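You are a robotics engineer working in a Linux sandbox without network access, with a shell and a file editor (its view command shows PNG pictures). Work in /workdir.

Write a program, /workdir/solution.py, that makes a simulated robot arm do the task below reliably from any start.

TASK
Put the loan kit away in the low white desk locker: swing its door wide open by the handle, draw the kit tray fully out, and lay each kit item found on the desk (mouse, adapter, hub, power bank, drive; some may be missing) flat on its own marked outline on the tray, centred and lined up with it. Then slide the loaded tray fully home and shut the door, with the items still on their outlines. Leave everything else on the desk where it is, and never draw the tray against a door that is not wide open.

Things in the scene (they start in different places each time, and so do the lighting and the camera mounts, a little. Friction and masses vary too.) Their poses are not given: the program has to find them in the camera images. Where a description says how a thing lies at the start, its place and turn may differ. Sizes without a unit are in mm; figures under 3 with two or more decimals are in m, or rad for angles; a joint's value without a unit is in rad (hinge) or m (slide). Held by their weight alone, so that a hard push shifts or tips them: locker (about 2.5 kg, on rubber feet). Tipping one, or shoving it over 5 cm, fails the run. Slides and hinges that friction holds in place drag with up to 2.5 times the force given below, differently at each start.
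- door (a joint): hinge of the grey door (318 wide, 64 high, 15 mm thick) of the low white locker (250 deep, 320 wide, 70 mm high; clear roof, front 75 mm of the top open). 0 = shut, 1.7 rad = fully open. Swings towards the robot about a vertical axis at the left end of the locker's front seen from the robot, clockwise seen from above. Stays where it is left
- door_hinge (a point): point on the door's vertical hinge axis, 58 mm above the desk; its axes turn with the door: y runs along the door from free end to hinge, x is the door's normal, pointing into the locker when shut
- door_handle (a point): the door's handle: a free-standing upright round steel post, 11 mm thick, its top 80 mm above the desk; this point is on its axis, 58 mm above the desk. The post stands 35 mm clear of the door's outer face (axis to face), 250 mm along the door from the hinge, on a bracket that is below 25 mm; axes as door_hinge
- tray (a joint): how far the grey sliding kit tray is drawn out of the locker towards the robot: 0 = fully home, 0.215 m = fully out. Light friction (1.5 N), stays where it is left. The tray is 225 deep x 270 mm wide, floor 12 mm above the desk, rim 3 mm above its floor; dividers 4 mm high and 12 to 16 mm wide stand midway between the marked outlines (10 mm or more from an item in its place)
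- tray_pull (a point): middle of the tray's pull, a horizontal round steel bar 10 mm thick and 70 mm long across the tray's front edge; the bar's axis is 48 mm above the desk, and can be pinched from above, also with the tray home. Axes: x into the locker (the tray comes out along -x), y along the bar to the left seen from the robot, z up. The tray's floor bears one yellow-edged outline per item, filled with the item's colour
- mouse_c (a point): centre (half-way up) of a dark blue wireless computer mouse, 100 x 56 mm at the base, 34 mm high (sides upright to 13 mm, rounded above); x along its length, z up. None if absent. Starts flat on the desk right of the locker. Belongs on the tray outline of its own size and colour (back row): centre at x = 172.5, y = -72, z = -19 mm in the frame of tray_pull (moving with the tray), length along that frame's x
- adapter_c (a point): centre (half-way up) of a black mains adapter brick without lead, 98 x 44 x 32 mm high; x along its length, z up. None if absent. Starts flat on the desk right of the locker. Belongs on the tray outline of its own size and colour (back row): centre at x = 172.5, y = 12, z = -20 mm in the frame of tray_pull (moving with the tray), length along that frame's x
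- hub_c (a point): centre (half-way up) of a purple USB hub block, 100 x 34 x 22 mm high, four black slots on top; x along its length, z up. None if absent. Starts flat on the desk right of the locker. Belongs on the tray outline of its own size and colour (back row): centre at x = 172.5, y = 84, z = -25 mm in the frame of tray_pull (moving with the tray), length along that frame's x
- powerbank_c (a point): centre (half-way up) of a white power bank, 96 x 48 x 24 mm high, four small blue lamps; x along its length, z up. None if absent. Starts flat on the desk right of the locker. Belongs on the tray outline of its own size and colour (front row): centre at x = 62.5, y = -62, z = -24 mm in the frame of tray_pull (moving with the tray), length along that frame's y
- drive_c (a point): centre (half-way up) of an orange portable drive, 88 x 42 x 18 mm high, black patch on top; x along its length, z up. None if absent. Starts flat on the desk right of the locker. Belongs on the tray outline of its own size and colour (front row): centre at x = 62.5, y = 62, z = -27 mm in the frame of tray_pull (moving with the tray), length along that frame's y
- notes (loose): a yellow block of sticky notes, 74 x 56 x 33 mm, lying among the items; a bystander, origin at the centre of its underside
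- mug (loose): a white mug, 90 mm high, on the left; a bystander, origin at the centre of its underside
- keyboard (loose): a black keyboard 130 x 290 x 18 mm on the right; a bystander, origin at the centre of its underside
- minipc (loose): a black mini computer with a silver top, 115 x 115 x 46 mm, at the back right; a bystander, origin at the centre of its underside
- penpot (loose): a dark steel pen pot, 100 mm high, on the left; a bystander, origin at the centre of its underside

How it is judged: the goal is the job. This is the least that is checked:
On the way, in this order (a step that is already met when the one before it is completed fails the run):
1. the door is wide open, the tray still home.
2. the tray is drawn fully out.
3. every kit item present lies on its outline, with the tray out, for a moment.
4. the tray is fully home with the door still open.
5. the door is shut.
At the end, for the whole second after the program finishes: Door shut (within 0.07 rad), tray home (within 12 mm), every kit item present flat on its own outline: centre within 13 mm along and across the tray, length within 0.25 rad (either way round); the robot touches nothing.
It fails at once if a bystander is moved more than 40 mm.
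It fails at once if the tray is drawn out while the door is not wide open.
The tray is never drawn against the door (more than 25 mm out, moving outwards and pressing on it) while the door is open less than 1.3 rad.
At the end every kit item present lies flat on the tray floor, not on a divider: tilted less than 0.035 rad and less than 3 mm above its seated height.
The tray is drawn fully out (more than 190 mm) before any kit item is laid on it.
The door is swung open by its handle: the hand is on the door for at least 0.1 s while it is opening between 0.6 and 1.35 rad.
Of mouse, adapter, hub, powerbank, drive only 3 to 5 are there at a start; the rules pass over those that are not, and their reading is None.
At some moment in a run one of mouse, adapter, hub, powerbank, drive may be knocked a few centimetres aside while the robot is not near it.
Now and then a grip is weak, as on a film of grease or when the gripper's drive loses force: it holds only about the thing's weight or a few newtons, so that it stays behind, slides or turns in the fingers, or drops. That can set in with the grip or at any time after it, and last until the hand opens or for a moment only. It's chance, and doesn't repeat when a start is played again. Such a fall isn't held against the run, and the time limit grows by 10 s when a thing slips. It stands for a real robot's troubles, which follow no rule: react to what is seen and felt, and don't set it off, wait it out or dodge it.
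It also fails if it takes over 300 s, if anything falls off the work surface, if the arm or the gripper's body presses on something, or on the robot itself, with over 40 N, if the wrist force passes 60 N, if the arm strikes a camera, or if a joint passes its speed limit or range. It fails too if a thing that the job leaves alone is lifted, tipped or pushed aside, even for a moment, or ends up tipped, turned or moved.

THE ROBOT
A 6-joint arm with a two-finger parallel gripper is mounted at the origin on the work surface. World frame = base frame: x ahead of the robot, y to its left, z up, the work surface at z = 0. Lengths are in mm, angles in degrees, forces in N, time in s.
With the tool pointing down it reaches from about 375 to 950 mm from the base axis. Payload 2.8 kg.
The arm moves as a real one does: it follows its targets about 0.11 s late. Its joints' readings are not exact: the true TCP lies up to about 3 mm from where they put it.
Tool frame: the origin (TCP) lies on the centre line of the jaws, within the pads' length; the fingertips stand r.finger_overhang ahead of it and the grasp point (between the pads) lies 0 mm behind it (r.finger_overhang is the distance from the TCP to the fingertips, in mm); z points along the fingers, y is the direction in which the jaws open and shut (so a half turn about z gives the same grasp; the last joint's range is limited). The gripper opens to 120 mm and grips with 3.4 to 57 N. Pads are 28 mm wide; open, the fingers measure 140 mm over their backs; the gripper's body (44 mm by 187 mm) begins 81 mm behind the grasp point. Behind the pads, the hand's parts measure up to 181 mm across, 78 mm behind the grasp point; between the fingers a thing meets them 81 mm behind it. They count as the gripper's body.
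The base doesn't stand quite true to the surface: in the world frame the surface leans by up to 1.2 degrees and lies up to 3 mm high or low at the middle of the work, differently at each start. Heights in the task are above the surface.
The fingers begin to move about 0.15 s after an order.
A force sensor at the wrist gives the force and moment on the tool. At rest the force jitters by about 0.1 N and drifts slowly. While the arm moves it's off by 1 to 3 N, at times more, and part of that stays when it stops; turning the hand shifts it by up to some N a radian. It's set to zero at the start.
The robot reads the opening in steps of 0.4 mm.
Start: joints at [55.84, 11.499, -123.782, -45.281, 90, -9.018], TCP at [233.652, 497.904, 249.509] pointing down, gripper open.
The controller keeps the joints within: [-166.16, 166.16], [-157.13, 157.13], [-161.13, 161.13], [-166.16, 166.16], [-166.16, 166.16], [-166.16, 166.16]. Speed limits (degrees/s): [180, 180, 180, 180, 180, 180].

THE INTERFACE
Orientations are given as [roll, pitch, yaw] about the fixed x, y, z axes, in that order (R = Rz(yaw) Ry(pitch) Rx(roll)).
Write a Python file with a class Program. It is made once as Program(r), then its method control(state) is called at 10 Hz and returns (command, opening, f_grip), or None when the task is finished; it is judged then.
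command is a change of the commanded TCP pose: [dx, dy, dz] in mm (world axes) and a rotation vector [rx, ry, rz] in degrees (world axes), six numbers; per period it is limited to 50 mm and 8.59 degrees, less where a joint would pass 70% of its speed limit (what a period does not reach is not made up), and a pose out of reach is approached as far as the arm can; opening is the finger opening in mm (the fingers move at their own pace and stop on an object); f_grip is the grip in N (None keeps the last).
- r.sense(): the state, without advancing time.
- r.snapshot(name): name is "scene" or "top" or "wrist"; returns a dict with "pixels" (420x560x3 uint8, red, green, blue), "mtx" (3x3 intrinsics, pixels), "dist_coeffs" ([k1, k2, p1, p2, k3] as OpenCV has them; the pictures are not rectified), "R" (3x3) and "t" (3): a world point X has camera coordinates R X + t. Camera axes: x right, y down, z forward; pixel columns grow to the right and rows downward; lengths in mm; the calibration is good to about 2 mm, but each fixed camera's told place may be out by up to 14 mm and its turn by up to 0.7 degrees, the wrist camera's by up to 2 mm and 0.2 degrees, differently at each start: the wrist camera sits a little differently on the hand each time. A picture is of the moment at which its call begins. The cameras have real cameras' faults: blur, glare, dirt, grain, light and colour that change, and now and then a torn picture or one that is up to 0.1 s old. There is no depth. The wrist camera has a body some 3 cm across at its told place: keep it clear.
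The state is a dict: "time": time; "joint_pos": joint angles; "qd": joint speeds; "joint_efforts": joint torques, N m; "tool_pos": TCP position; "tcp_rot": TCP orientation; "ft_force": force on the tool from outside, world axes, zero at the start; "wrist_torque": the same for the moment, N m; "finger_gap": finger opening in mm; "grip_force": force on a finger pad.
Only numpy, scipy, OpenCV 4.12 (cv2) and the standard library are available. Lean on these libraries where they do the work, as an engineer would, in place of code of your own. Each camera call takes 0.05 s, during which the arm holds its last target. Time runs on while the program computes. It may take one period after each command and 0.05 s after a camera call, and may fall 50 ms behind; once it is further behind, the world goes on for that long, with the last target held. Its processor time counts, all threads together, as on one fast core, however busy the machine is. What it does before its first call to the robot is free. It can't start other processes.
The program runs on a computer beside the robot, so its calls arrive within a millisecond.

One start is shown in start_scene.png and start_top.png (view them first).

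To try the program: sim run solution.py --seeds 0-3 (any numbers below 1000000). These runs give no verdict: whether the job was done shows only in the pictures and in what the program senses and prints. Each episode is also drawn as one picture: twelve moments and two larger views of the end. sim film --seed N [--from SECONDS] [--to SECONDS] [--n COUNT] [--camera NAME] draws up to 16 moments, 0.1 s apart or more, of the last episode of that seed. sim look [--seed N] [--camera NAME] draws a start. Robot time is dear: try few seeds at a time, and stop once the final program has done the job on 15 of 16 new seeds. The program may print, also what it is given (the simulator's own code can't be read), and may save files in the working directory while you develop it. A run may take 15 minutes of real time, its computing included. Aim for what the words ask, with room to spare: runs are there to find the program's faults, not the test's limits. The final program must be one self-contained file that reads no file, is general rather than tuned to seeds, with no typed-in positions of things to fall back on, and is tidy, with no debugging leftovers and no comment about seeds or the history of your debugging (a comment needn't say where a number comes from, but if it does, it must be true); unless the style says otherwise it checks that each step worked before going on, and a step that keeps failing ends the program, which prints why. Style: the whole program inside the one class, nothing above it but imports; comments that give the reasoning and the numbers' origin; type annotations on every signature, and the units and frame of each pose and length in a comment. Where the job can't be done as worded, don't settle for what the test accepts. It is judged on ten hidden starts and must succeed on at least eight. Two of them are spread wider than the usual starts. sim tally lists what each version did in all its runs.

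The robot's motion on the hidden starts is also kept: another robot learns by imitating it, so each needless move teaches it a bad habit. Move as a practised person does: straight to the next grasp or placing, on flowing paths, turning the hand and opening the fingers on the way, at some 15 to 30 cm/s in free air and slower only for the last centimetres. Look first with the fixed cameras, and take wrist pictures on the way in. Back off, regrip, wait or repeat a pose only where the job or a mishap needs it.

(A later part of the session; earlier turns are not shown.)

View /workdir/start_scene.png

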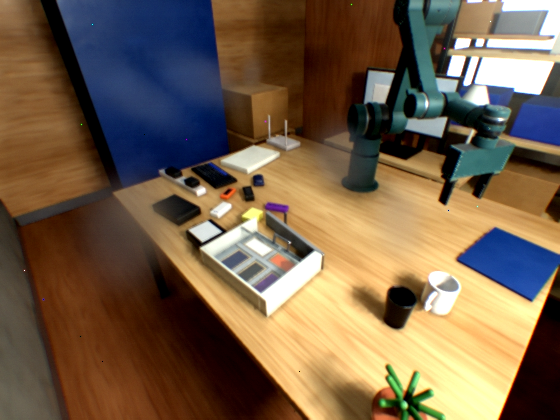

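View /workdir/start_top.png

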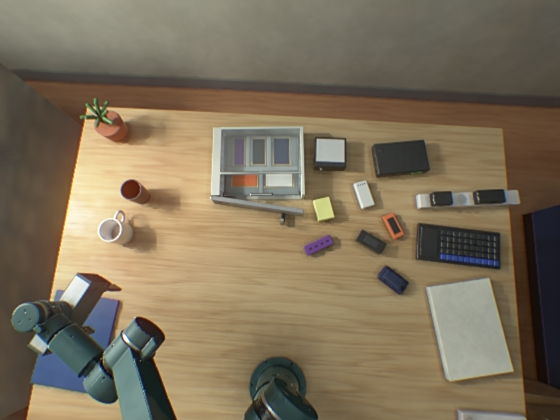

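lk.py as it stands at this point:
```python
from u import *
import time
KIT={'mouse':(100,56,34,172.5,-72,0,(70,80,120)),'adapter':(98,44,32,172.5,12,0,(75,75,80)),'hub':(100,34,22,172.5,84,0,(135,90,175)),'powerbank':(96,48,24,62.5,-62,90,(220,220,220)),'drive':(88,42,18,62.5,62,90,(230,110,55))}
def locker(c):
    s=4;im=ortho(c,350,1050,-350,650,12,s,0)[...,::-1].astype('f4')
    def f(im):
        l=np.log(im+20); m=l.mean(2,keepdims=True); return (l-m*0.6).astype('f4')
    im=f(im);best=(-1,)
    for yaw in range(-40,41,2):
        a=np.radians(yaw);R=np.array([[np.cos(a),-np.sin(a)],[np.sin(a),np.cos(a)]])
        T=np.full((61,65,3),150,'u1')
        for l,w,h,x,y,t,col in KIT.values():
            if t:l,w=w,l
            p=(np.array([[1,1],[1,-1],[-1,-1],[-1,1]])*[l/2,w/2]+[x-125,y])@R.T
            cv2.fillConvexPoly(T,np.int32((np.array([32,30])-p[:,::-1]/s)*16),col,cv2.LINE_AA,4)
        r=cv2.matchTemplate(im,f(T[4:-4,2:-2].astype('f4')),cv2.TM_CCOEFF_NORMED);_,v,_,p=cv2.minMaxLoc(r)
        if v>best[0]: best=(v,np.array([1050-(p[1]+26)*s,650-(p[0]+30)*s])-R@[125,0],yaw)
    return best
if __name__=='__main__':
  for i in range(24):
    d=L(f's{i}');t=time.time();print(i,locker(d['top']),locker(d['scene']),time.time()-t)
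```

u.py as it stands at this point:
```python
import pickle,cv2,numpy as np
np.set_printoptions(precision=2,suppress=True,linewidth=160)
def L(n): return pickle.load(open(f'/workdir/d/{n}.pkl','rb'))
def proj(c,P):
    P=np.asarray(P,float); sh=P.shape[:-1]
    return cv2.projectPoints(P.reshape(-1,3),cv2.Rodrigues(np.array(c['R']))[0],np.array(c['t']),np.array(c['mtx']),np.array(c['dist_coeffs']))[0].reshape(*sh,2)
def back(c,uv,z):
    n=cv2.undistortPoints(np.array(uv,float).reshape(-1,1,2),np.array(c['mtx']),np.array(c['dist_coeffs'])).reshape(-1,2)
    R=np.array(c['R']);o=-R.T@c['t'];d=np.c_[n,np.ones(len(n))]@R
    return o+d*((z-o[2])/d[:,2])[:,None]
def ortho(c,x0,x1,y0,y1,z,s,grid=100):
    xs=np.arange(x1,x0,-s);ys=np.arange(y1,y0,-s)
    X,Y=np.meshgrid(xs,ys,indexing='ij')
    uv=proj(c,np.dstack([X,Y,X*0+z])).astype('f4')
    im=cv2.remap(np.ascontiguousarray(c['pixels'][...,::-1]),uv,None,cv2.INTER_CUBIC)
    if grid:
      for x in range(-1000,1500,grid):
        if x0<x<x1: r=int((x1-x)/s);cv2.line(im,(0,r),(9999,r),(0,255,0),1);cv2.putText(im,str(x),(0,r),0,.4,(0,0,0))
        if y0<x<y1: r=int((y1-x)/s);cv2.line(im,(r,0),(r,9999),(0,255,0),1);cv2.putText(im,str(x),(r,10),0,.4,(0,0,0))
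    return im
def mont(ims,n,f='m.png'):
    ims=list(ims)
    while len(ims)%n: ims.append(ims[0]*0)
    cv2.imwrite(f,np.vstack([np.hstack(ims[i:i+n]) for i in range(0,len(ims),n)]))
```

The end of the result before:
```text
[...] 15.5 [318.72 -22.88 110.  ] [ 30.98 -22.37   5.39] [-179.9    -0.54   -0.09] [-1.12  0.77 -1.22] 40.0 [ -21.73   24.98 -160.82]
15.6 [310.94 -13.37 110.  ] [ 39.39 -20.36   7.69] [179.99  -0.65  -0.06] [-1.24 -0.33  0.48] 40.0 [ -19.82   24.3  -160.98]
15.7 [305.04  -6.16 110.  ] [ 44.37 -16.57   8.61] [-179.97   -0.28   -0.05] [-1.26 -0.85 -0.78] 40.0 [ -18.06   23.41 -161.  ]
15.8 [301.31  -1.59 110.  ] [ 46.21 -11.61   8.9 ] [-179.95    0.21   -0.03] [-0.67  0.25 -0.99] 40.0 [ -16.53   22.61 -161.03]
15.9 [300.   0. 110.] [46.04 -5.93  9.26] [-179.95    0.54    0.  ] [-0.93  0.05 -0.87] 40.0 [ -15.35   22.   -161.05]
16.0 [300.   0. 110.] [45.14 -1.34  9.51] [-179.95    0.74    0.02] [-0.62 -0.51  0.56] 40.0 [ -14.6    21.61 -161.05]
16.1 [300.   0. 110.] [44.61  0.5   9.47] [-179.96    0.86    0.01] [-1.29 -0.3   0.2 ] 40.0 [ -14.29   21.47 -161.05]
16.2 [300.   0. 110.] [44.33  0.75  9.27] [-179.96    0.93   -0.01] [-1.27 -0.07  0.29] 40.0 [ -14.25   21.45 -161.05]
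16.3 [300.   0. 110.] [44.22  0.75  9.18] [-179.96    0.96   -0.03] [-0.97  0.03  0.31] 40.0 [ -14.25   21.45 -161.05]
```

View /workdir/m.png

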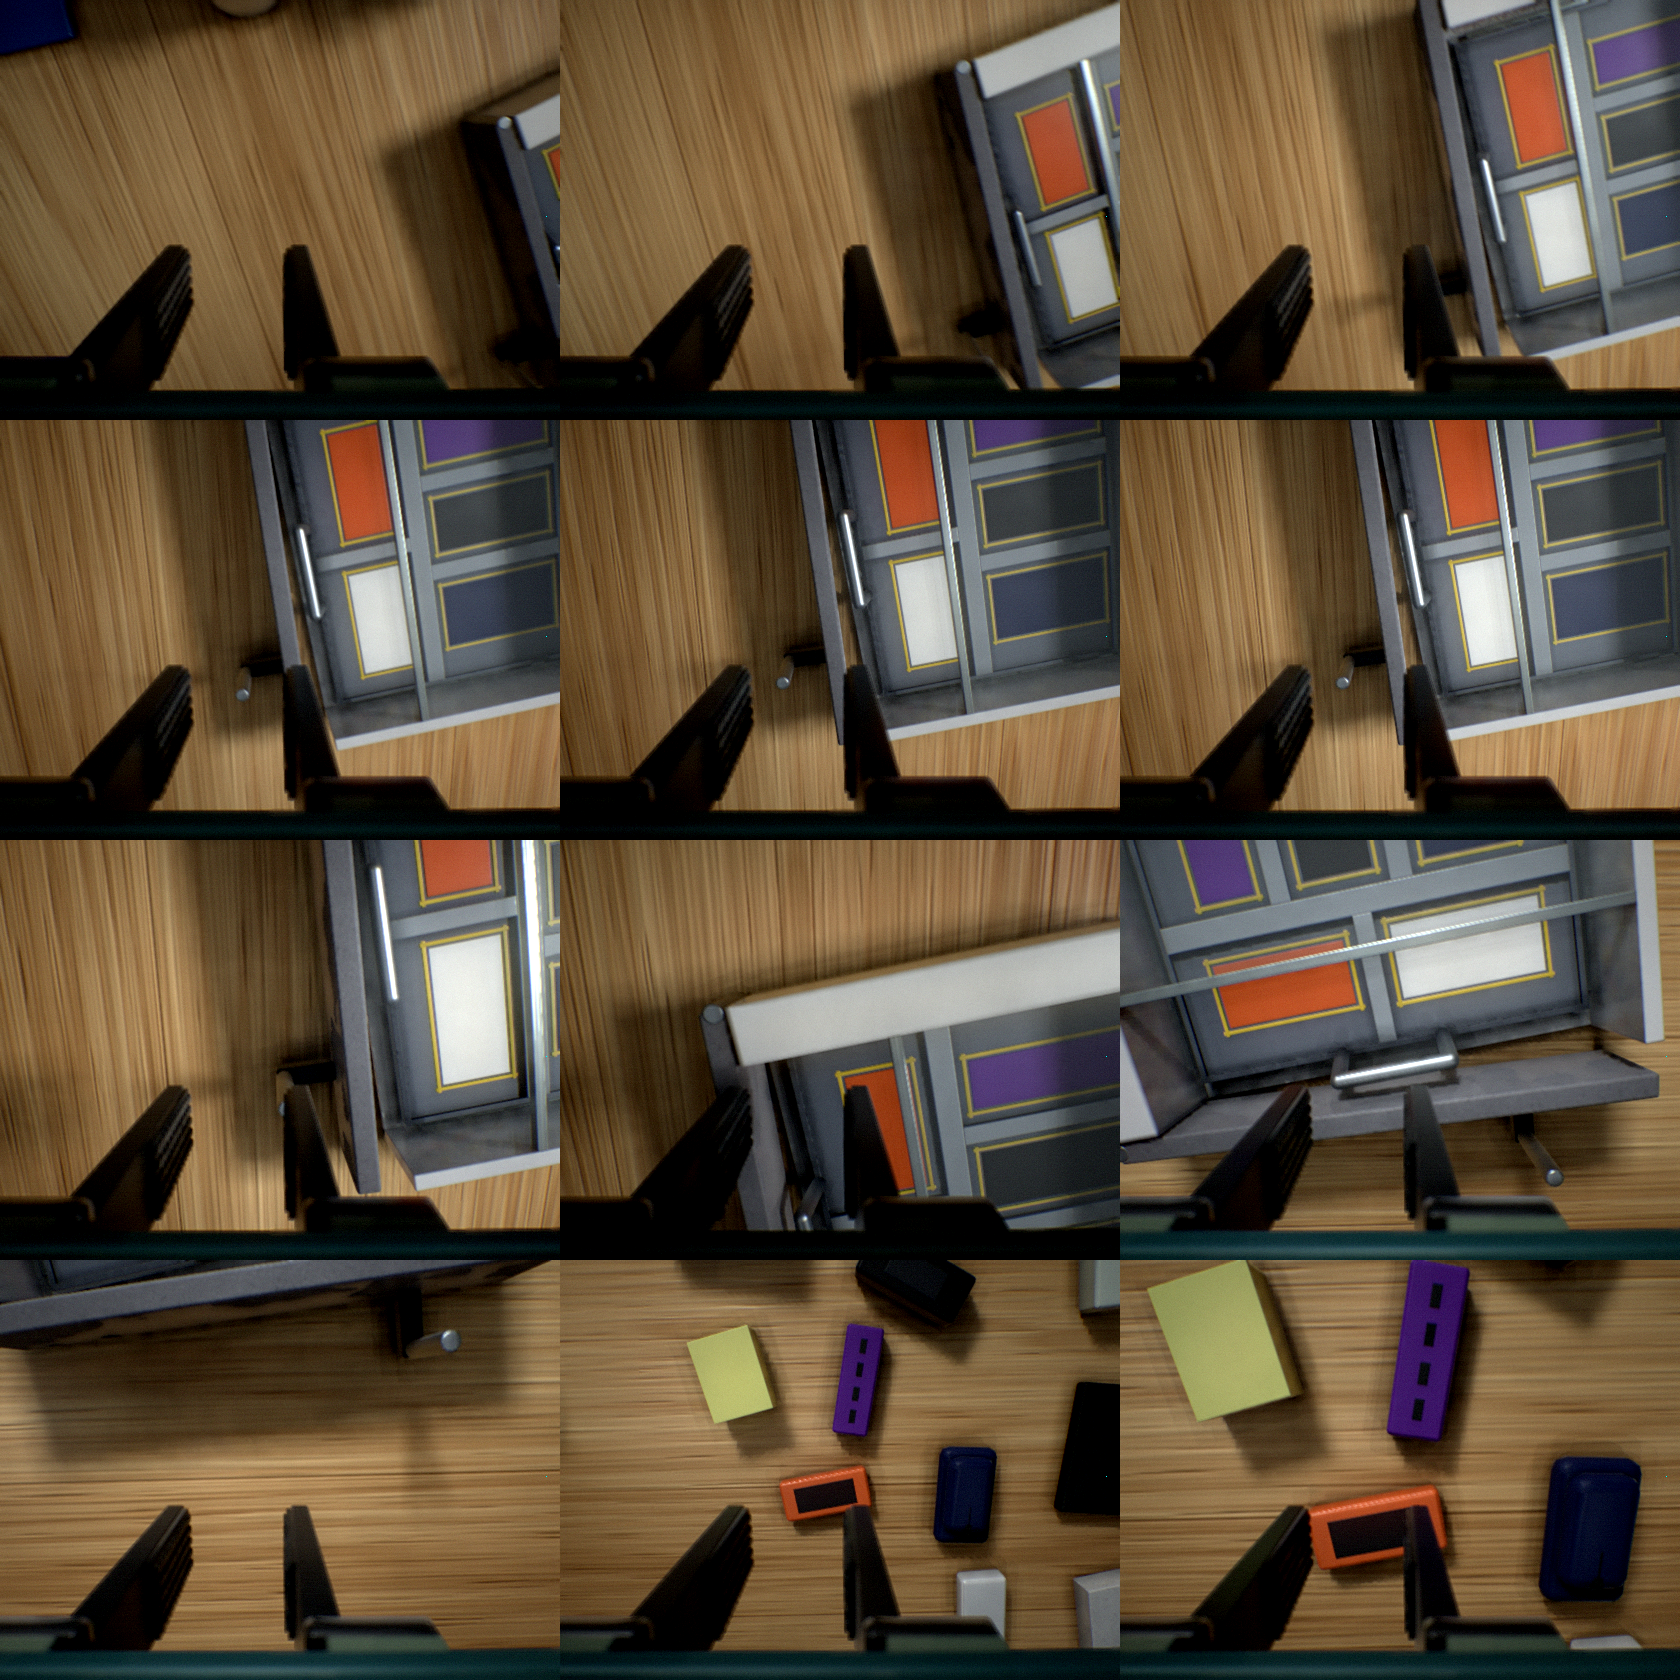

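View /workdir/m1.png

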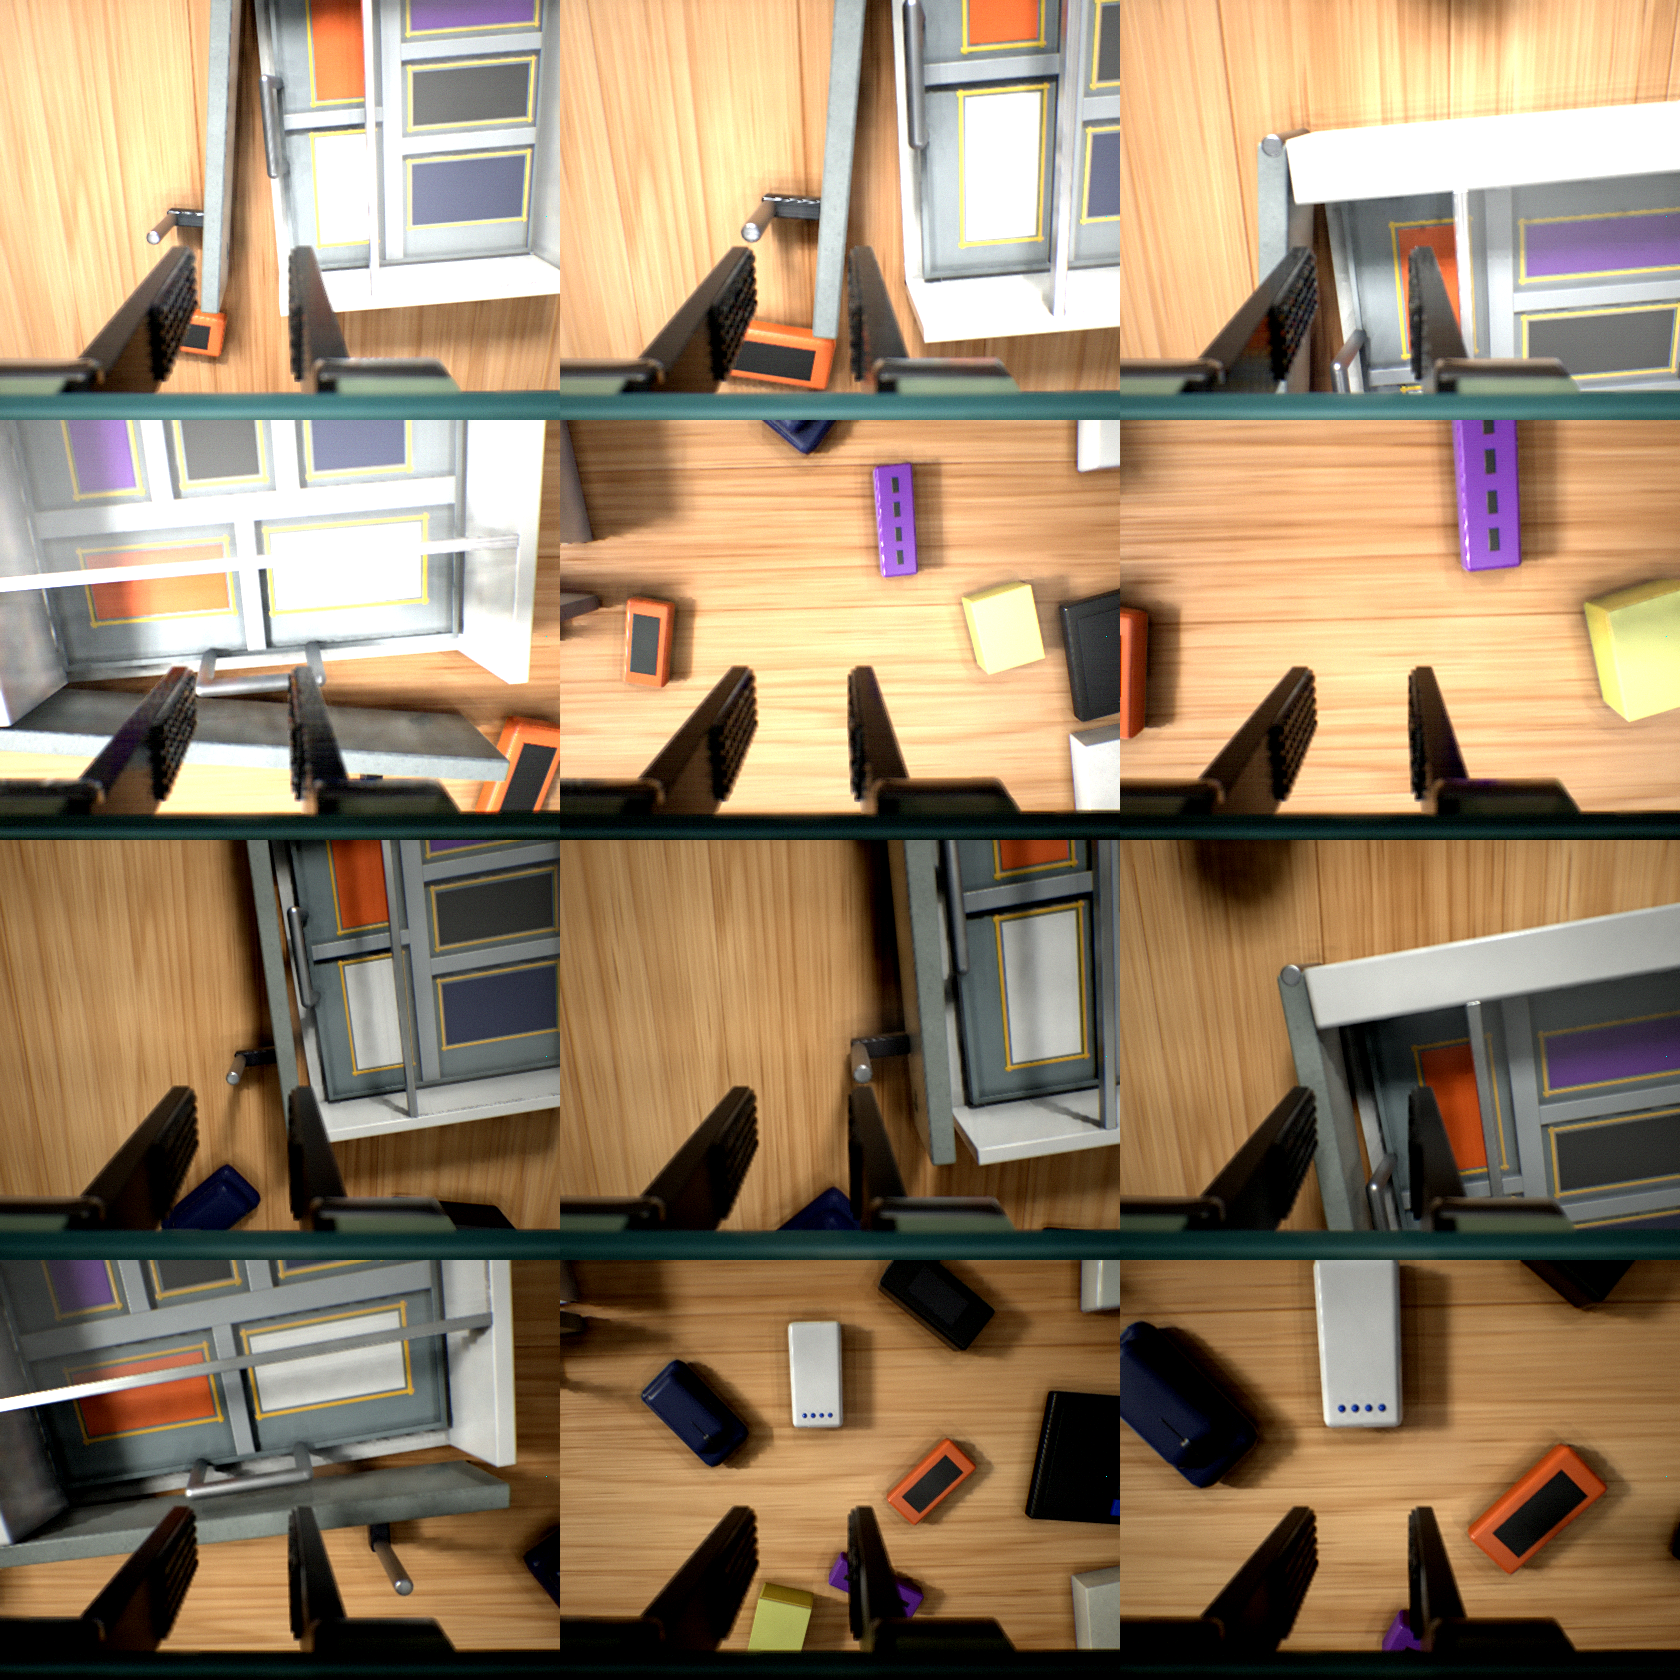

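```bash
cd /workdir; cat > g.py <<'E'
from lk import *
from scipy.spatial.transform import Rotation as Ro
from scipy.optimize import least_squares
def model(m):
    P=[];N=[]
    for l,w,h,x,y,t,col in KIT.values():
        if t:l,w=w,l
        for s in(1,-1):
            for u in np.arange(-l/2+4,l/2-3,6):P.append([x+u,y+s*(w/2+m),0]);N.append([0,s,0])
            for u in np.arange(-w/2+4,w/2-3,6):P.append([x+s*(l/2+m),y+u,0]);N.append([s,0,0])
    return np.array(P),np.array(N,float)
def X(q,P): return P@Ro.from_euler('xyz',q[3:6],degrees=True).as_matrix().T+q[:3]
def fit(c,q):
    im=c['pixels'].astype('f4');Y=np.minimum(im[...,0],im[...,1])-im[...,2];Y=cv2.GaussianBlur(Y,(0,0),1)
    Y=cv2.morphologyEx(Y,cv2.MORPH_TOPHAT,np.ones((11,11)))
    P,N=model(2);Yb=cv2.GaussianBlur(Y,(0,0),2);best=(-1,)
    S=lambda I,uv:cv2.remap(I,uv.astype('f4'),None,cv2.INTER_LINEAR)
    G=np.mgrid[-30:31:3,-30:31:3,0:1].reshape(3,-1).T
    for a in(-3,-1.5,0,1.5,3):
        q1=q+[0,0,0,0,0,a,0];s=S(Yb,proj(c,X(q1,P[::2])[None]+G[:,None])).sum(1)
        if s.max()>best[0]:q1[:3]+=G[s.argmax()];best=(s.max(),q1)
    q=best[1]
    for w in(6,4,3):
        P,N=model(q[6]);o=np.arange(-w,w+.1,.1);uv=proj(c,X(q,P[:,None]+N[:,None]*o[:,None]));v=S(Y,uv);k=v.argmax(1);ok=(v.max(1)>12)&(k>0)&(k<len(o)-1)
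        ww=np.maximum(v-v.max(1,keepdims=True)*.5,0)+1e-9
        t=((uv*ww[...,None]).sum(1)/ww.sum(1)[:,None])[ok];T=np.cross(N,[0,0,1]);d=(proj(c,X(q,P+T))-proj(c,X(q,P)))[ok];n=d[:,::-1]*[1,-1];n/=np.linalg.norm(n,axis=1)[:,None]
        r=least_squares(lambda q:((proj(c,X(q,model(q[6])[0][ok]))-t)*n).sum(1),q,loss='cauchy',f_scale=.5);q=r.x
    return q,ok.sum(),np.median(abs(r.fun))
if __name__=='__main__':
  ims=[]
  for w in('w0','w1','w11'):
    d=L(w);v,p,yaw=locker(d['top'])
    for i in range(3,11):
        c=d['pics'][i];q,n,e=fit(c,np.r_[p,12,0,0,yaw,2]);print(w,i,q,n,round(e,2))
        R=Ro.from_euler('xyz',q[3:6],degrees=True).as_matrix()
        c['Rt']=dict(c,R=c['R']@R,t=c['t']+c['R']@(q[:3]-R[:,2]*12))
    pickle.dump(d,open(f'd/{w}.pkl','wb'))
    c=d['pics'][7];Rt=Ro.from_euler('xyz',c['st']['tcp_rot'],degrees=True).as_matrix();print('cam in tool',Rt.T@(-c['R'].T@c['t']-c['st']['tool_pos']))
  S=[s for s,_ in d['log']];J=np.radians([s['joint_pos'] for s in S]);P=np.array([s['tool_pos'] for s in S])
  Z=np.array([Ro.from_euler('xyz',s['tcp_rot'],degrees=True).as_matrix()[:,2] for s in S])
  def fk(k):
    a=J[:,1];b=a-J[:,2];c=b+J[:,3]
    r=k[0]*np.sin(a)+k[1]*np.sin(b)+k[2]*np.sin(c);z=k[3]+k[0]*np.cos(a)+k[1]*np.cos(b)+k[2]*np.cos(c)
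    return (np.c_[r*np.cos(J[:,0])-k[4]*np.sin(J[:,0]),r*np.sin(J[:,0])+k[4]*np.cos(J[:,0]),z]+k[5]*Z-P).ravel()
  r=least_squares(fk,[400,400,100,200,80,300]);print(r.x,abs(r.fun).max())
E
python3 g.py
```

```text
w0 3 [561.42 155.19  16.85   1.02  -0.72   4.69   2.89] 118 0.16
w0 4 [559.92 153.54  18.5    1.06   0.32   4.6    2.97] 183 0.17
w0 5 [559.16 151.87  17.56   0.85  -0.27   4.86   3.12] 178 0.12
w0 6 [558.32 151.82  19.08   0.55  -0.03   4.92   3.06] 166 0.04
w0 7 [558.32 151.82  19.14   0.55  -0.01   4.92   3.06] 166 0.04
w0 8 [557.81 153.    18.5    0.43  -0.19   4.85   2.98] 85 0.05
w0 9 [562.01 151.84  19.4    0.72   0.09   4.89   3.08] 114 0.11
w0 10 [559.17 152.42  18.53   1.1   -0.32   4.89   3.02] 133 0.07
cam in tool [  70.93   15.56 -152.14]
w1 3 [598.64 221.34  10.9    0.39   0.3   10.84   3.02] 91 0.15
w1 4 [596.8  219.57  12.92   0.68   0.76  11.07   2.93] 170 0.17
w1 5 [596.22 217.89  11.68   0.3    0.34  11.32   3.03] 174 0.1
w1 6 [595.42 217.85  13.61   0.06   0.76  11.34   3.03] 181 0.05
w1 7 [595.42 217.86  13.63   0.05   0.77  11.34   3.03] 181 0.05
w1 8 [594.69 218.98  13.01   0.07   0.28  11.29   2.92] 77 0.08
w1 9 [598.61 217.9   13.8    0.13   0.66  11.36   3.  ] 106 0.04
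w1 10 [598.05 220.13  13.83   0.2    0.97  11.31   3.  ] 120 0.05
cam in tool [  70.93   15.56 -152.14]
w11 3 [629.84 159.69   6.68  -0.53  -0.36   8.89   3.21] 69 0.16
w11 4 [627.91 158.26   7.39  -0.    -1.32   9.57   3.09] 154 0.25
w11 5 [626.11 157.14   9.18  -0.25  -0.7    9.72   3.08] 149 0.14
w11 6 [625.04 157.21  11.63  -0.49  -0.35   9.81   3.11] 178 0.11
w11 7 [625.06 157.2   11.58  -0.47  -0.36   9.81   3.11] 179 0.11
w11 8 [623.95 158.15  10.95  -0.55  -0.49   9.8    3.  ] 55 0.03
w11 9 [627.75 157.07  10.72  -0.61  -0.63   9.8    2.97] 108 0.03
w11 10 [624.1  157.74  10.72  -0.54  -0.33   9.79   2.99] 114 0.03
cam in tool [  70.93   15.56 -152.14]
[419.34 369.02 199.95 329.86  86.23 229.06] 3.410605131648481e-13
```

```bash
cd /workdir; python3 -c "
from u import *
ims=[]
for w in('w0','w1','w11'):
  p=L(w)['pics']
  ims+=[ortho(p[9]['Rt'],-45,95,95,235,70,.33,20),ortho(p[8]['Rt'],-120,20,-180,-40,70,.33,20),ortho(p[10]['Rt'],-120,20,-180,-40,70,.33,20),ortho(p[10]['Rt'],-70,70,-70,70,48,.33,20)]
mont(ims,4)
def tri(cs,uv):
  A=0;b=0
  for c,u in zip(cs,uv):
    o=-c['R'].T@c['t'];d=back(c,u,0)[0]-o;d/=np.linalg.norm(d);M=np.eye(3)-np.outer(d,d);A=A+M;b=b+M@o
  return np.linalg.solve(A,b)
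p=L('w1')['pics']
print('pin',tri([p[3]['Rt'],p[9]['Rt']],[(403,67),(153,174)]),[back(p[9]['Rt'],(153,174),z) for z in (70,72,74)])
print('post',tri([p[7]['Rt'],p[10]['Rt']],[(222.5,262),(435,337)]))
print('door end',tri([p[8]['Rt'],p[10]['Rt']],[(359,352),(539,256)]),tri([p[8]['Rt'],p[10]['Rt']],[(381,349),(537,231)]))
print('bar',tri([p[7]['Rt'],p[10]['Rt']],[(293,140),(274,229)]))
p=L('w0')['pics'];print(back(p[9]['Rt'],(151,144),72),back(p[8]['Rt'],(191,232),80))
p=L('w11')['pics'];print(back(p[9]['Rt'],(171,134),72),tri([p[8]['Rt'],p[10]['Rt']],[(302,233),(404,326)]))
print('door end',tri([p[8]['Rt'],p[10]['Rt']],[(372,324),(510,246)]),tri([p[8]['Rt'],p[10]['Rt']],[(395,322),(508,223)]))
"
```

View /workdir/m.png

```text
pin [-12.89 167.6   65.4 ] [array([[-11.42, 168.29,  70.  ]]), array([[-10.78, 168.46,  72.  ]]), array([[-10.13, 168.64,  74.  ]])]
post [-70.67 -78.7   78.83]
door end [ -38.67 -145.91   68.16] [ -24.8  -147.73   65.56]
bar [ 1.56  0.08 50.02]
[[-10.   169.35  72.  ]] [[-92.96 -71.59  80.  ]]
[[-12.99 168.55  72.  ]] [-67.03 -80.21  77.36]
door end [ -34.03 -148.49   64.26] [ -20.08 -148.6    64.26]
```

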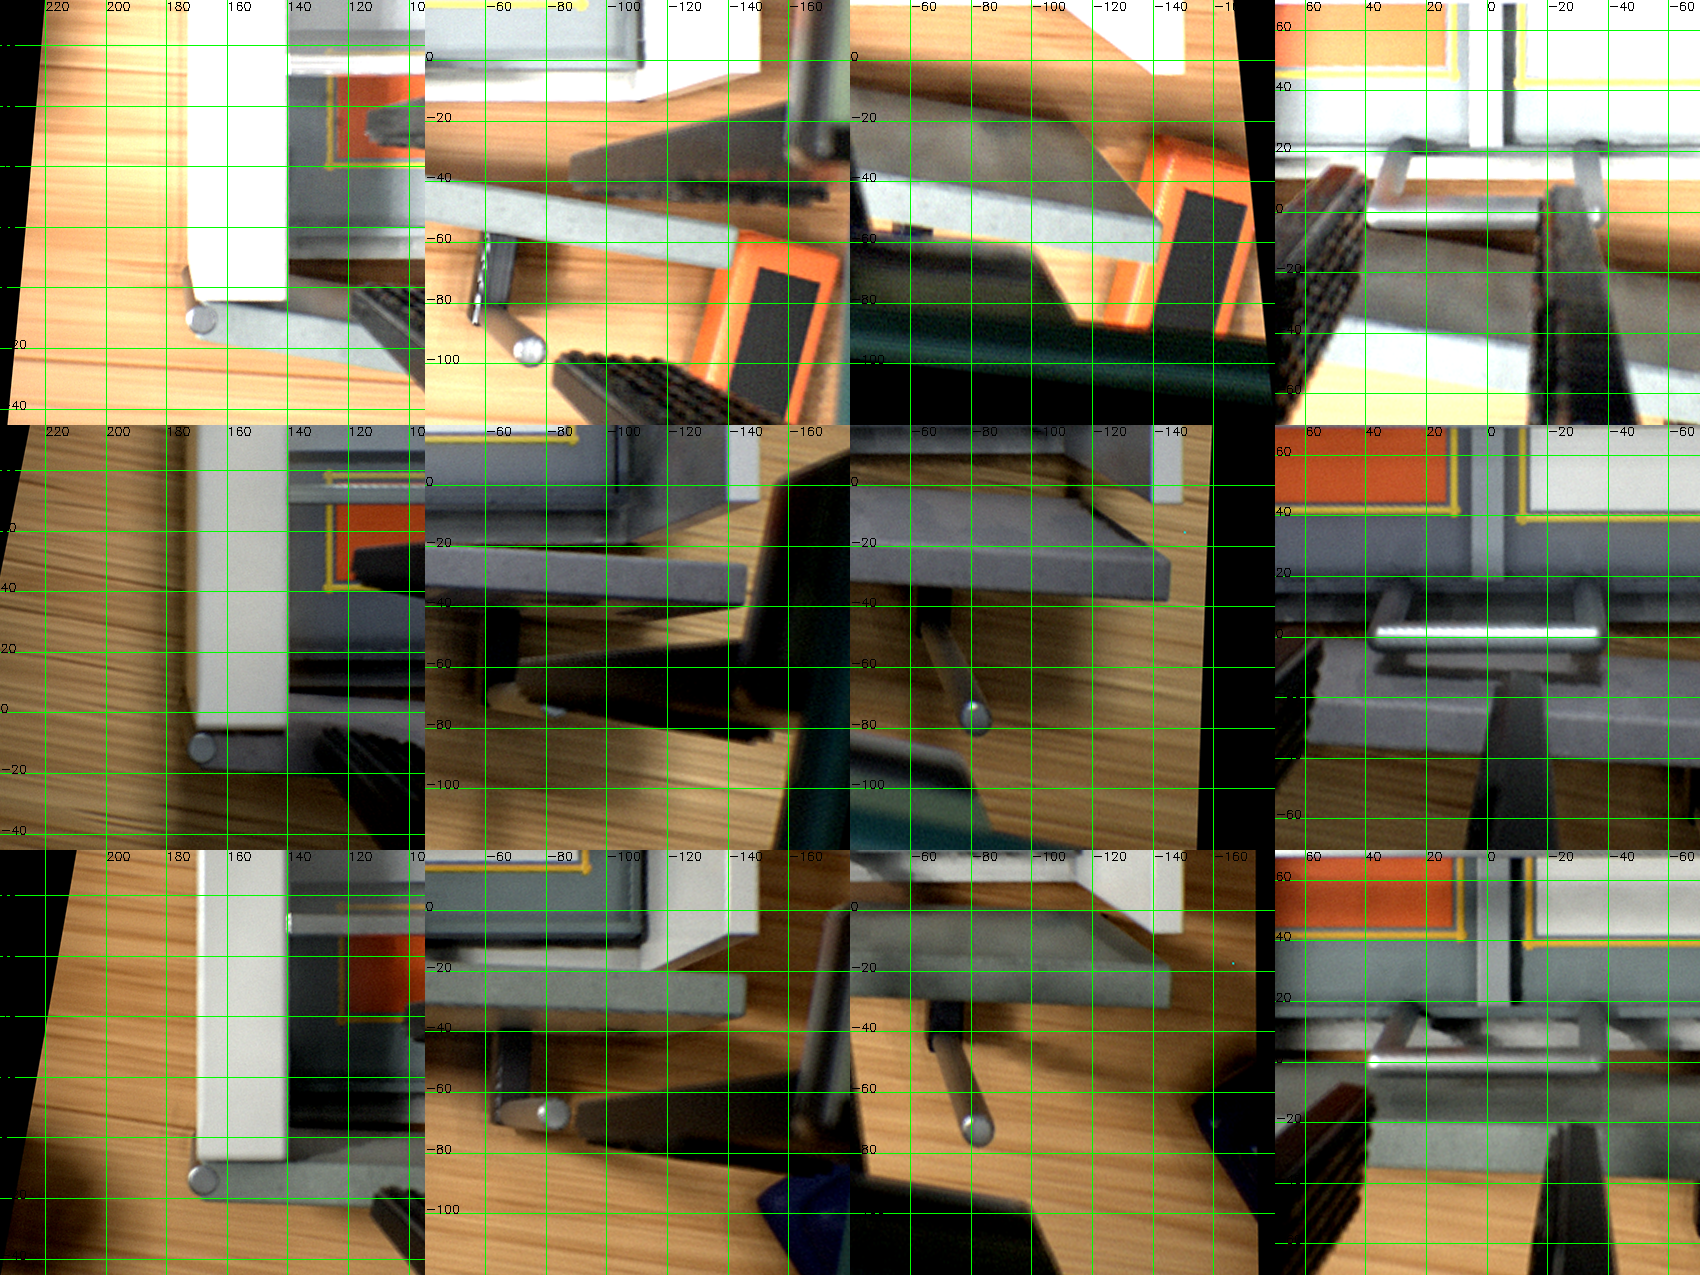

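```bash
cd /workdir; cat > col.py <<'E'
from u import *
# hand labels read off the montages
lab={'mouse':{0:(256,134),1:(834,226),2:(1299,195),3:(300,571),4:(817,606),5:(1287,540),8:(1294,962),9:(234,1357),10:(819,1366),11:(1235,1335),12:(201,205),14:(1324,217),15:(203,610),16:(835,586),17:(1333,589),18:(298,1023),19:(818,985),21:(292,1332),22:(841,1309),23:(1306,1386)},
'adapter':{1:(806,147),4:(799,544),5:(1285,605),6:(240,909),7:(830,1000),9:(271,1318),11:(1325,1301),12:(277,144),13:(778,152),14:(1304,151),15:(334,549),18:(297,929),20:(1216,969),21:(227,1324),22:(798,1372)},
'hub':{0:(297,176),1:(788,183),2:(1345,253),3:(263,608),4:(866,654),6:(313,946),7:(740,971),8:(1245,962),9:(241,1279),11:(1304,1413),13:(801,245),18:(282,975),22:(847,1424)},
'pb':{1:(849,278),2:(1352,204),3:(261,523),4:(747,617),6:(317,989),7:(768,1002),8:(1237,897),9:(324,1327),10:(762,1378),11:(1282,1322),12:(296,221),13:(834,190),14:(1310,273),15:(289,641),16:(758,575),17:(1266,597),18:(231,984),20:(1280,1014),21:(263,1379),22:(739,1332),23:(1252,1344)},
'drive':{0:(202,208),1:(792,224),2:(1230,199),3:(370,594),5:(1333,531),6:(276,985),8:(1319,916),9:(288,1361),11:(1337,1358),18:(335,960),20:(1299,926)},
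'notes':{0:(344,214),1:(744,179),2:(1268,158),3:(236,562),5:(1248,601),6:(293,891),8:(1331,1005),9:(313,1286),11:(1261,1428),18:(239,917),20:(1260,936),22:(754,1377)}}
def f(c,uv):
    im=cv2.GaussianBlur(c['pixels'].astype('f4'),(0,0),.8);d=np.median(ortho(c,250,750,-450,0,0,5,0).reshape(-1,3),0)[::-1]
    v=im[int(round(uv[1])),int(round(uv[0]))];l=np.log(v+10);ld=np.log(d+10)
    return v.round(),d,np.array([l[0]-l[1],l[2]-l[1],l[1]-ld[1]]),np.array([ld[0]-ld[1],ld[2]-ld[1]])
def px(s,p): return (p[0]%504+.5)/1.4-.5+150,(p[1]%378+.5)/1.4-.5+80
if __name__=='__main__':
  for k in lab:
    for s,p in lab[k].items():
        if k in('mouse','pb') and s>13 and s not in (18,20):continue
        print(k,s,*f(L(f's{s}')['top'],px(s,p)))
  for w,pts in{'w1':dict(mouse=(405,230),ad=(355,25),hub=(290,150),drive=(228,240),pb=(420,340),notes=(170,110),sh=(215,160),sh2=(385,65)),'w0':dict(hub=(325,95),drive=(88,187),notes=(440,205),sh=(360,110),kb=(540,250)),'w11':dict(mouse=(135,150),ad=(375,40),pb=(255,110),drive=(390,190),sh=(295,120),sh2=(435,70))}.items():
    for k,p in pts.items():print(w,k,*f(L(w)['pics'][12],p))
    print(w,'tray',*f(L(w)['pics'][10],proj(L(w)['pics'][10]['Rt'],[20,-80,12])))
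    print(w,'div',*f(L(w)['pics'][10],proj(L(w)['pics'][10]['Rt'],[30,0,16])))
E
python3 col.py
```

```text
mouse 0 [ 72.  75. 101.] [190. 151. 120.] [-0.03  0.27 -0.64] [ 0.22 -0.21]
mouse 1 [ 75.  79. 110.] [215. 183. 148.] [-0.05  0.29 -0.77] [ 0.15 -0.2 ]
mouse 2 [55. 54. 78.] [168. 133.  97.] [ 0.01  0.31 -0.8 ] [ 0.22 -0.29]
mouse 3 [64. 62. 85.] [183.  147.5 115. ] [ 0.02  0.28 -0.78] [ 0.2  -0.23]
mouse 4 [58. 59. 79.] [162. 130. 100.] [-0.01  0.24 -0.7 ] [ 0.21 -0.24]
mouse 5 [ 79.  87. 124.] [203. 179. 153.] [-0.09  0.32 -0.66] [ 0.12 -0.15]
mouse 8 [55. 55. 76.] [152. 118.  92.] [ 0.    0.28 -0.68] [ 0.24 -0.23]
mouse 9 [103. 105. 138.] [246. 214. 168.] [-0.02  0.25 -0.66] [ 0.13 -0.23]
mouse 10 [69. 71. 99.] [204. 161. 127.] [-0.02  0.3  -0.75] [ 0.22 -0.22]
mouse 11 [145. 143. 169.] [252. 232. 191.] [ 0.01  0.16 -0.46] [ 0.08 -0.19]
mouse 12 [ 76.  78. 109.] [200. 158. 124.] [-0.02  0.3  -0.65] [ 0.22 -0.23]
mouse 18 [106. 110. 148.] [241. 214. 168.] [-0.03  0.27 -0.63] [ 0.11 -0.23]
adapter 1 [ 98.  96. 102.] [215. 183. 148.] [ 0.02  0.06 -0.6 ] [ 0.15 -0.2 ]
adapter 4 [67. 66. 67.] [162. 130. 100.] [ 0.02  0.01 -0.61] [ 0.21 -0.24]
adapter 5 [85. 88. 98.] [203. 179. 153.] [-0.03  0.1  -0.66] [ 0.12 -0.15]
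adapter 6 [69. 61. 67.] [173. 136. 109.] [ 0.1   0.08 -0.72] [ 0.23 -0.2 ]
adapter 7 [71. 69. 70.] [192. 152. 113.] [ 0.03  0.02 -0.72] [ 0.22 -0.28]
adapter 9 [122. 114. 116.] [246. 214. 168.] [ 0.07  0.02 -0.59] [ 0.13 -0.23]
adapter 11 [128. 126. 127.] [252. 232. 191.] [ 0.01  0.   -0.57] [ 0.08 -0.19]
adapter 12 [87. 84. 87.] [200. 158. 124.] [ 0.04  0.03 -0.58] [ 0.22 -0.23]
adapter 13 [65. 63. 64.] [162. 131. 101.] [ 0.02  0.01 -0.66] [ 0.2  -0.24]
adapter 14 [71. 67. 70.] [171. 143. 113.] [ 0.05  0.04 -0.68] [ 0.17 -0.22]
adapter 15 [74. 73. 76.] [175. 145. 111.] [ 0.01  0.03 -0.62] [ 0.18 -0.25]
adapter 18 [121. 119. 124.] [241. 214. 168.] [ 0.01  0.04 -0.55] [ 0.11 -0.23]
adapter 20 [ 89.  93. 104.] [187. 162. 134.] [-0.04  0.1  -0.51] [ 0.14 -0.18]
adapter 21 [77. 73. 75.] [185. 144. 112.] [ 0.04  0.02 -0.62] [ 0.24 -0.23]
adapter 22 [111. 103. 100.] [178. 148. 119.] [ 0.07 -0.03 -0.33] [ 0.17 -0.2 ]
hub 0 [113.  78. 139.] [190. 151. 120.] [ 0.33  0.53 -0.61] [ 0.22 -0.21]
hub 1 [121.  88. 159.] [215. 183. 148.] [ 0.29  0.54 -0.67] [ 0.15 -0.2 ]
hub 2 [ 97.  64. 114.] [168. 133.  97.] [ 0.37  0.52 -0.66] [ 0.22 -0.29]
hub 3 [108.  68. 125.] [183.  147.5 115. ] [ 0.42  0.55 -0.7 ] [ 0.2  -0.23]
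hub 4 [ 99.  63. 116.] [162. 130. 100.] [ 0.4   0.55 -0.66] [ 0.21 -0.24]
hub 6 [ 82.  47. 102.] [173. 136. 109.] [ 0.48  0.68 -0.94] [ 0.23 -0.2 ]
hub 7 [113.  75. 138.] [192. 152. 113.] [ 0.37  0.55 -0.64] [ 0.22 -0.28]
hub 8 [ 95.  61. 117.] [152. 118.  92.] [ 0.39  0.58 -0.59] [ 0.24 -0.23]
hub 9 [178. 122. 216.] [246. 214. 168.] [ 0.35  0.54 -0.53] [ 0.13 -0.23]
hub 11 [189. 145. 218.] [252. 232. 191.] [ 0.25  0.39 -0.44] [ 0.08 -0.19]
hub 13 [ 95.  68. 119.] [162. 131. 101.] [ 0.29  0.5  -0.59] [ 0.2  -0.24]
hub 18 [177. 120. 219.] [241. 214. 168.] [ 0.36  0.57 -0.54] [ 0.11 -0.23]
hub 22 [129.  99. 142.] [178. 148. 119.] [ 0.24  0.33 -0.37] [ 0.17 -0.2 ]
pb 1 [221. 224. 230.] [215. 183. 148.] [-0.01  0.03  0.19] [ 0.15 -0.2 ]
pb 2 [177. 172. 168.] [168. 133.  97.] [ 0.03 -0.03  0.24] [ 0.22 -0.29]
pb 3 [211. 206. 208.] [183.  147.5 115. ] [0.02 0.01 0.31] [ 0.2  -0.23]
pb 4 [204. 198. 195.] [162. 130. 100.] [ 0.03 -0.01  0.39] [ 0.21 -0.24]
pb 6 [188. 178. 183.] [173. 136. 109.] [0.05 0.03 0.25] [ 0.23 -0.2 ]
pb 7 [223. 220. 218.] [192. 152. 113.] [ 0.02 -0.01  0.35] [ 0.22 -0.28]
pb 8 [200. 192. 191.] [152. 118.  92.] [ 0.04 -0.    0.46] [ 0.24 -0.23]
pb 9 [253. 252. 252.] [246. 214. 168.] [ 0.   -0.    0.16] [ 0.13 -0.23]
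pb 10 [228. 223. 227.] [204. 161. 127.] [0.02 0.02 0.31] [ 0.22 -0.22]
pb 11 [255. 254. 254.] [252. 232. 191.] [ 0.   -0.    0.09] [ 0.08 -0.19]
pb 12 [237. 231. 233.] [200. 158. 124.] [0.02 0.01 0.36] [ 0.22 -0.23]
pb 13 [187. 183. 185.] [162. 131. 101.] [0.02 0.01 0.31] [ 0.2  -0.24]
pb 18 [255. 254. 255.] [241. 214. 168.] [0.   0.   0.16] [ 0.11 -0.23]
pb 20 [237. 243. 249.] [187. 162. 134.] [-0.02  0.03  0.38] [ 0.14 -0.18]
drive 0 [209. 129.  99.] [190. 151. 120.] [ 0.45 -0.25 -0.15] [ 0.22 -0.21]
drive 1 [224. 143. 112.] [215. 183. 148.] [ 0.42 -0.23 -0.23] [ 0.15 -0.2 ]
drive 2 [128.  75.  54.] [168. 133.  97.] [ 0.49 -0.28 -0.52] [ 0.22 -0.29]
drive 3 [158.  97.  72.] [183.  147.5 115. ] [ 0.45 -0.26 -0.39] [ 0.2  -0.23]
drive 5 [215. 141. 118.] [203. 179. 153.] [ 0.4  -0.17 -0.22] [ 0.12 -0.15]
drive 6 [169. 103.  78.] [173. 136. 109.] [ 0.46 -0.24 -0.26] [ 0.23 -0.2 ]
drive 8 [171. 100.  72.] [152. 118.  92.] [ 0.5  -0.29 -0.15] [ 0.24 -0.23]
drive 9 [225. 147. 111.] [246. 214. 168.] [ 0.4  -0.25 -0.36] [ 0.13 -0.23]
drive 11 [252. 194. 151.] [252. 232. 191.] [ 0.25 -0.24 -0.17] [ 0.08 -0.19]
drive 18 [228. 157. 124.] [241. 214. 168.] [ 0.35 -0.22 -0.29] [ 0.11 -0.23]
drive 20 [197. 124.  99.] [187. 162. 134.] [ 0.43 -0.21 -0.25] [ 0.14 -0.18]
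notes 0 [217. 215. 148.] [190. 151. 120.] [ 0.01 -0.35  0.33] [ 0.22 -0.21]
notes 1 [242. 243. 189.] [215. 183. 148.] [-0.   -0.24  0.27] [ 0.15 -0.2 ]
notes 2 [187. 183. 118.] [168. 133.  97.] [ 0.02 -0.41  0.3 ] [ 0.22 -0.29]
notes 3 [210. 204. 139.] [183.  147.5 115. ] [ 0.03 -0.37  0.31] [ 0.2  -0.23]
notes 5 [234. 239. 188.] [203. 179. 153.] [-0.02 -0.23  0.28] [ 0.12 -0.15]
notes 6 [197. 188. 128.] [173. 136. 109.] [ 0.05 -0.36  0.3 ] [ 0.23 -0.2 ]
notes 8 [171. 164. 110.] [152. 118.  92.] [ 0.03 -0.38  0.31] [ 0.24 -0.23]
notes 9 [253. 252. 205.] [246. 214. 168.] [ 0.   -0.2   0.16] [ 0.13 -0.23]
notes 11 [254. 254. 220.] [252. 232. 191.] [ 0.   -0.14  0.09] [ 0.08 -0.19]
notes 18 [255. 254. 226.] [241. 214. 168.] [ 0.   -0.11  0.17] [ 0.11 -0.23]
notes 20 [225. 231. 176.] [187. 162. 134.] [-0.03 -0.26  0.34] [ 0.14 -0.18]
notes 22 [223. 219. 151.] [178. 148. 119.] [ 0.02 -0.35  0.37] [ 0.17 -0.2 ]
w1 mouse [ 4. 10. 38.] [109.  80.  47.] [-0.38  0.87 -1.5 ] [ 0.28 -0.46]
w1 ad [ 5.  8. 12.] [109.  80.  47.] [-0.17  0.24 -1.63] [ 0.28 -0.46]
w1 hub [30. 14. 55.] [109.  80.  47.] [ 0.52  1.   -1.33] [ 0.28 -0.46]
w1 drive [161.  69.  33.] [109.  80.  47.] [ 0.77 -0.62 -0.13] [ 0.28 -0.46]
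w1 pb [128. 134. 138.] [109.  80.  47.] [-0.04  0.03  0.47] [ 0.28 -0.46]
w1 notes [186. 187. 109.] [109.  80.  47.] [-0.01 -0.5   0.78] [ 0.28 -0.46]
w1 sh [85. 64. 36.] [109.  80.  47.] [ 0.25 -0.49 -0.19] [ 0.28 -0.46]
w1 sh2 [25. 12.  1.] [109.  80.  47.] [ 0.44 -0.73 -1.39] [ 0.28 -0.46]
w1 tray [ 93. 100. 110.] [0. 0. 0.] [-0.07  0.08  2.4 ] [0. 0.]
w1 div [141. 151. 158.] [0. 0. 0.] [-0.07  0.04  2.78] [0. 0.]
w0 hub [159.  92. 214.] [241. 179. 129.] [ 0.5   0.79 -0.62] [ 0.28 -0.31]
w0 drive [255. 161. 104.] [241. 179. 129.] [ 0.44 -0.4  -0.1 ] [ 0.28 -0.31]
w0 notes [255. 255. 216.] [241. 179. 129.] [ 0.   -0.16  0.34] [ 0.28 -0.31]
w0 sh [148. 109.  76.] [241. 179. 129.] [ 0.28 -0.32 -0.46] [ 0.28 -0.31]
w0 kb [48. 49. 49.] [241. 179. 129.] [-0.01  0.   -1.16] [ 0.28 -0.31]
w0 tray [255. 255. 255.] [0. 0. 0.] [0.   0.   3.28] [0. 0.]
w0 div [255. 255. 255.] [0. 0. 0.] [0.   0.   3.28] [0. 0.]
w11 mouse [18. 23. 47.] [127.5  88.   49. ] [-0.16  0.55 -1.1 ] [ 0.34 -0.51]
w11 ad [11. 14. 14.] [127.5  88.   49. ] [-0.1   0.03 -1.43] [ 0.34 -0.51]
w11 pb [196. 196. 191.] [127.5  88.   49. ] [ 0.   -0.02  0.74] [ 0.34 -0.51]
w11 drive [180.  80.  37.] [127.5  88.   49. ] [ 0.75 -0.64 -0.08] [ 0.34 -0.51]
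w11 sh [89. 58. 28.] [127.5  88.   49. ] [ 0.37 -0.58 -0.37] [ 0.34 -0.51]
w11 sh2 [73. 46. 16.] [127.5  88.   49. ] [ 0.39 -0.76 -0.56] [ 0.34 -0.51]
w11 tray [112. 124. 124.] [0. 0. 0.] [-0.1 -0.   2.6] [0. 0.]
w11 div [153. 161. 159.] [0. 0. 0.] [-0.04 -0.01  2.84] [0. 0.]
```

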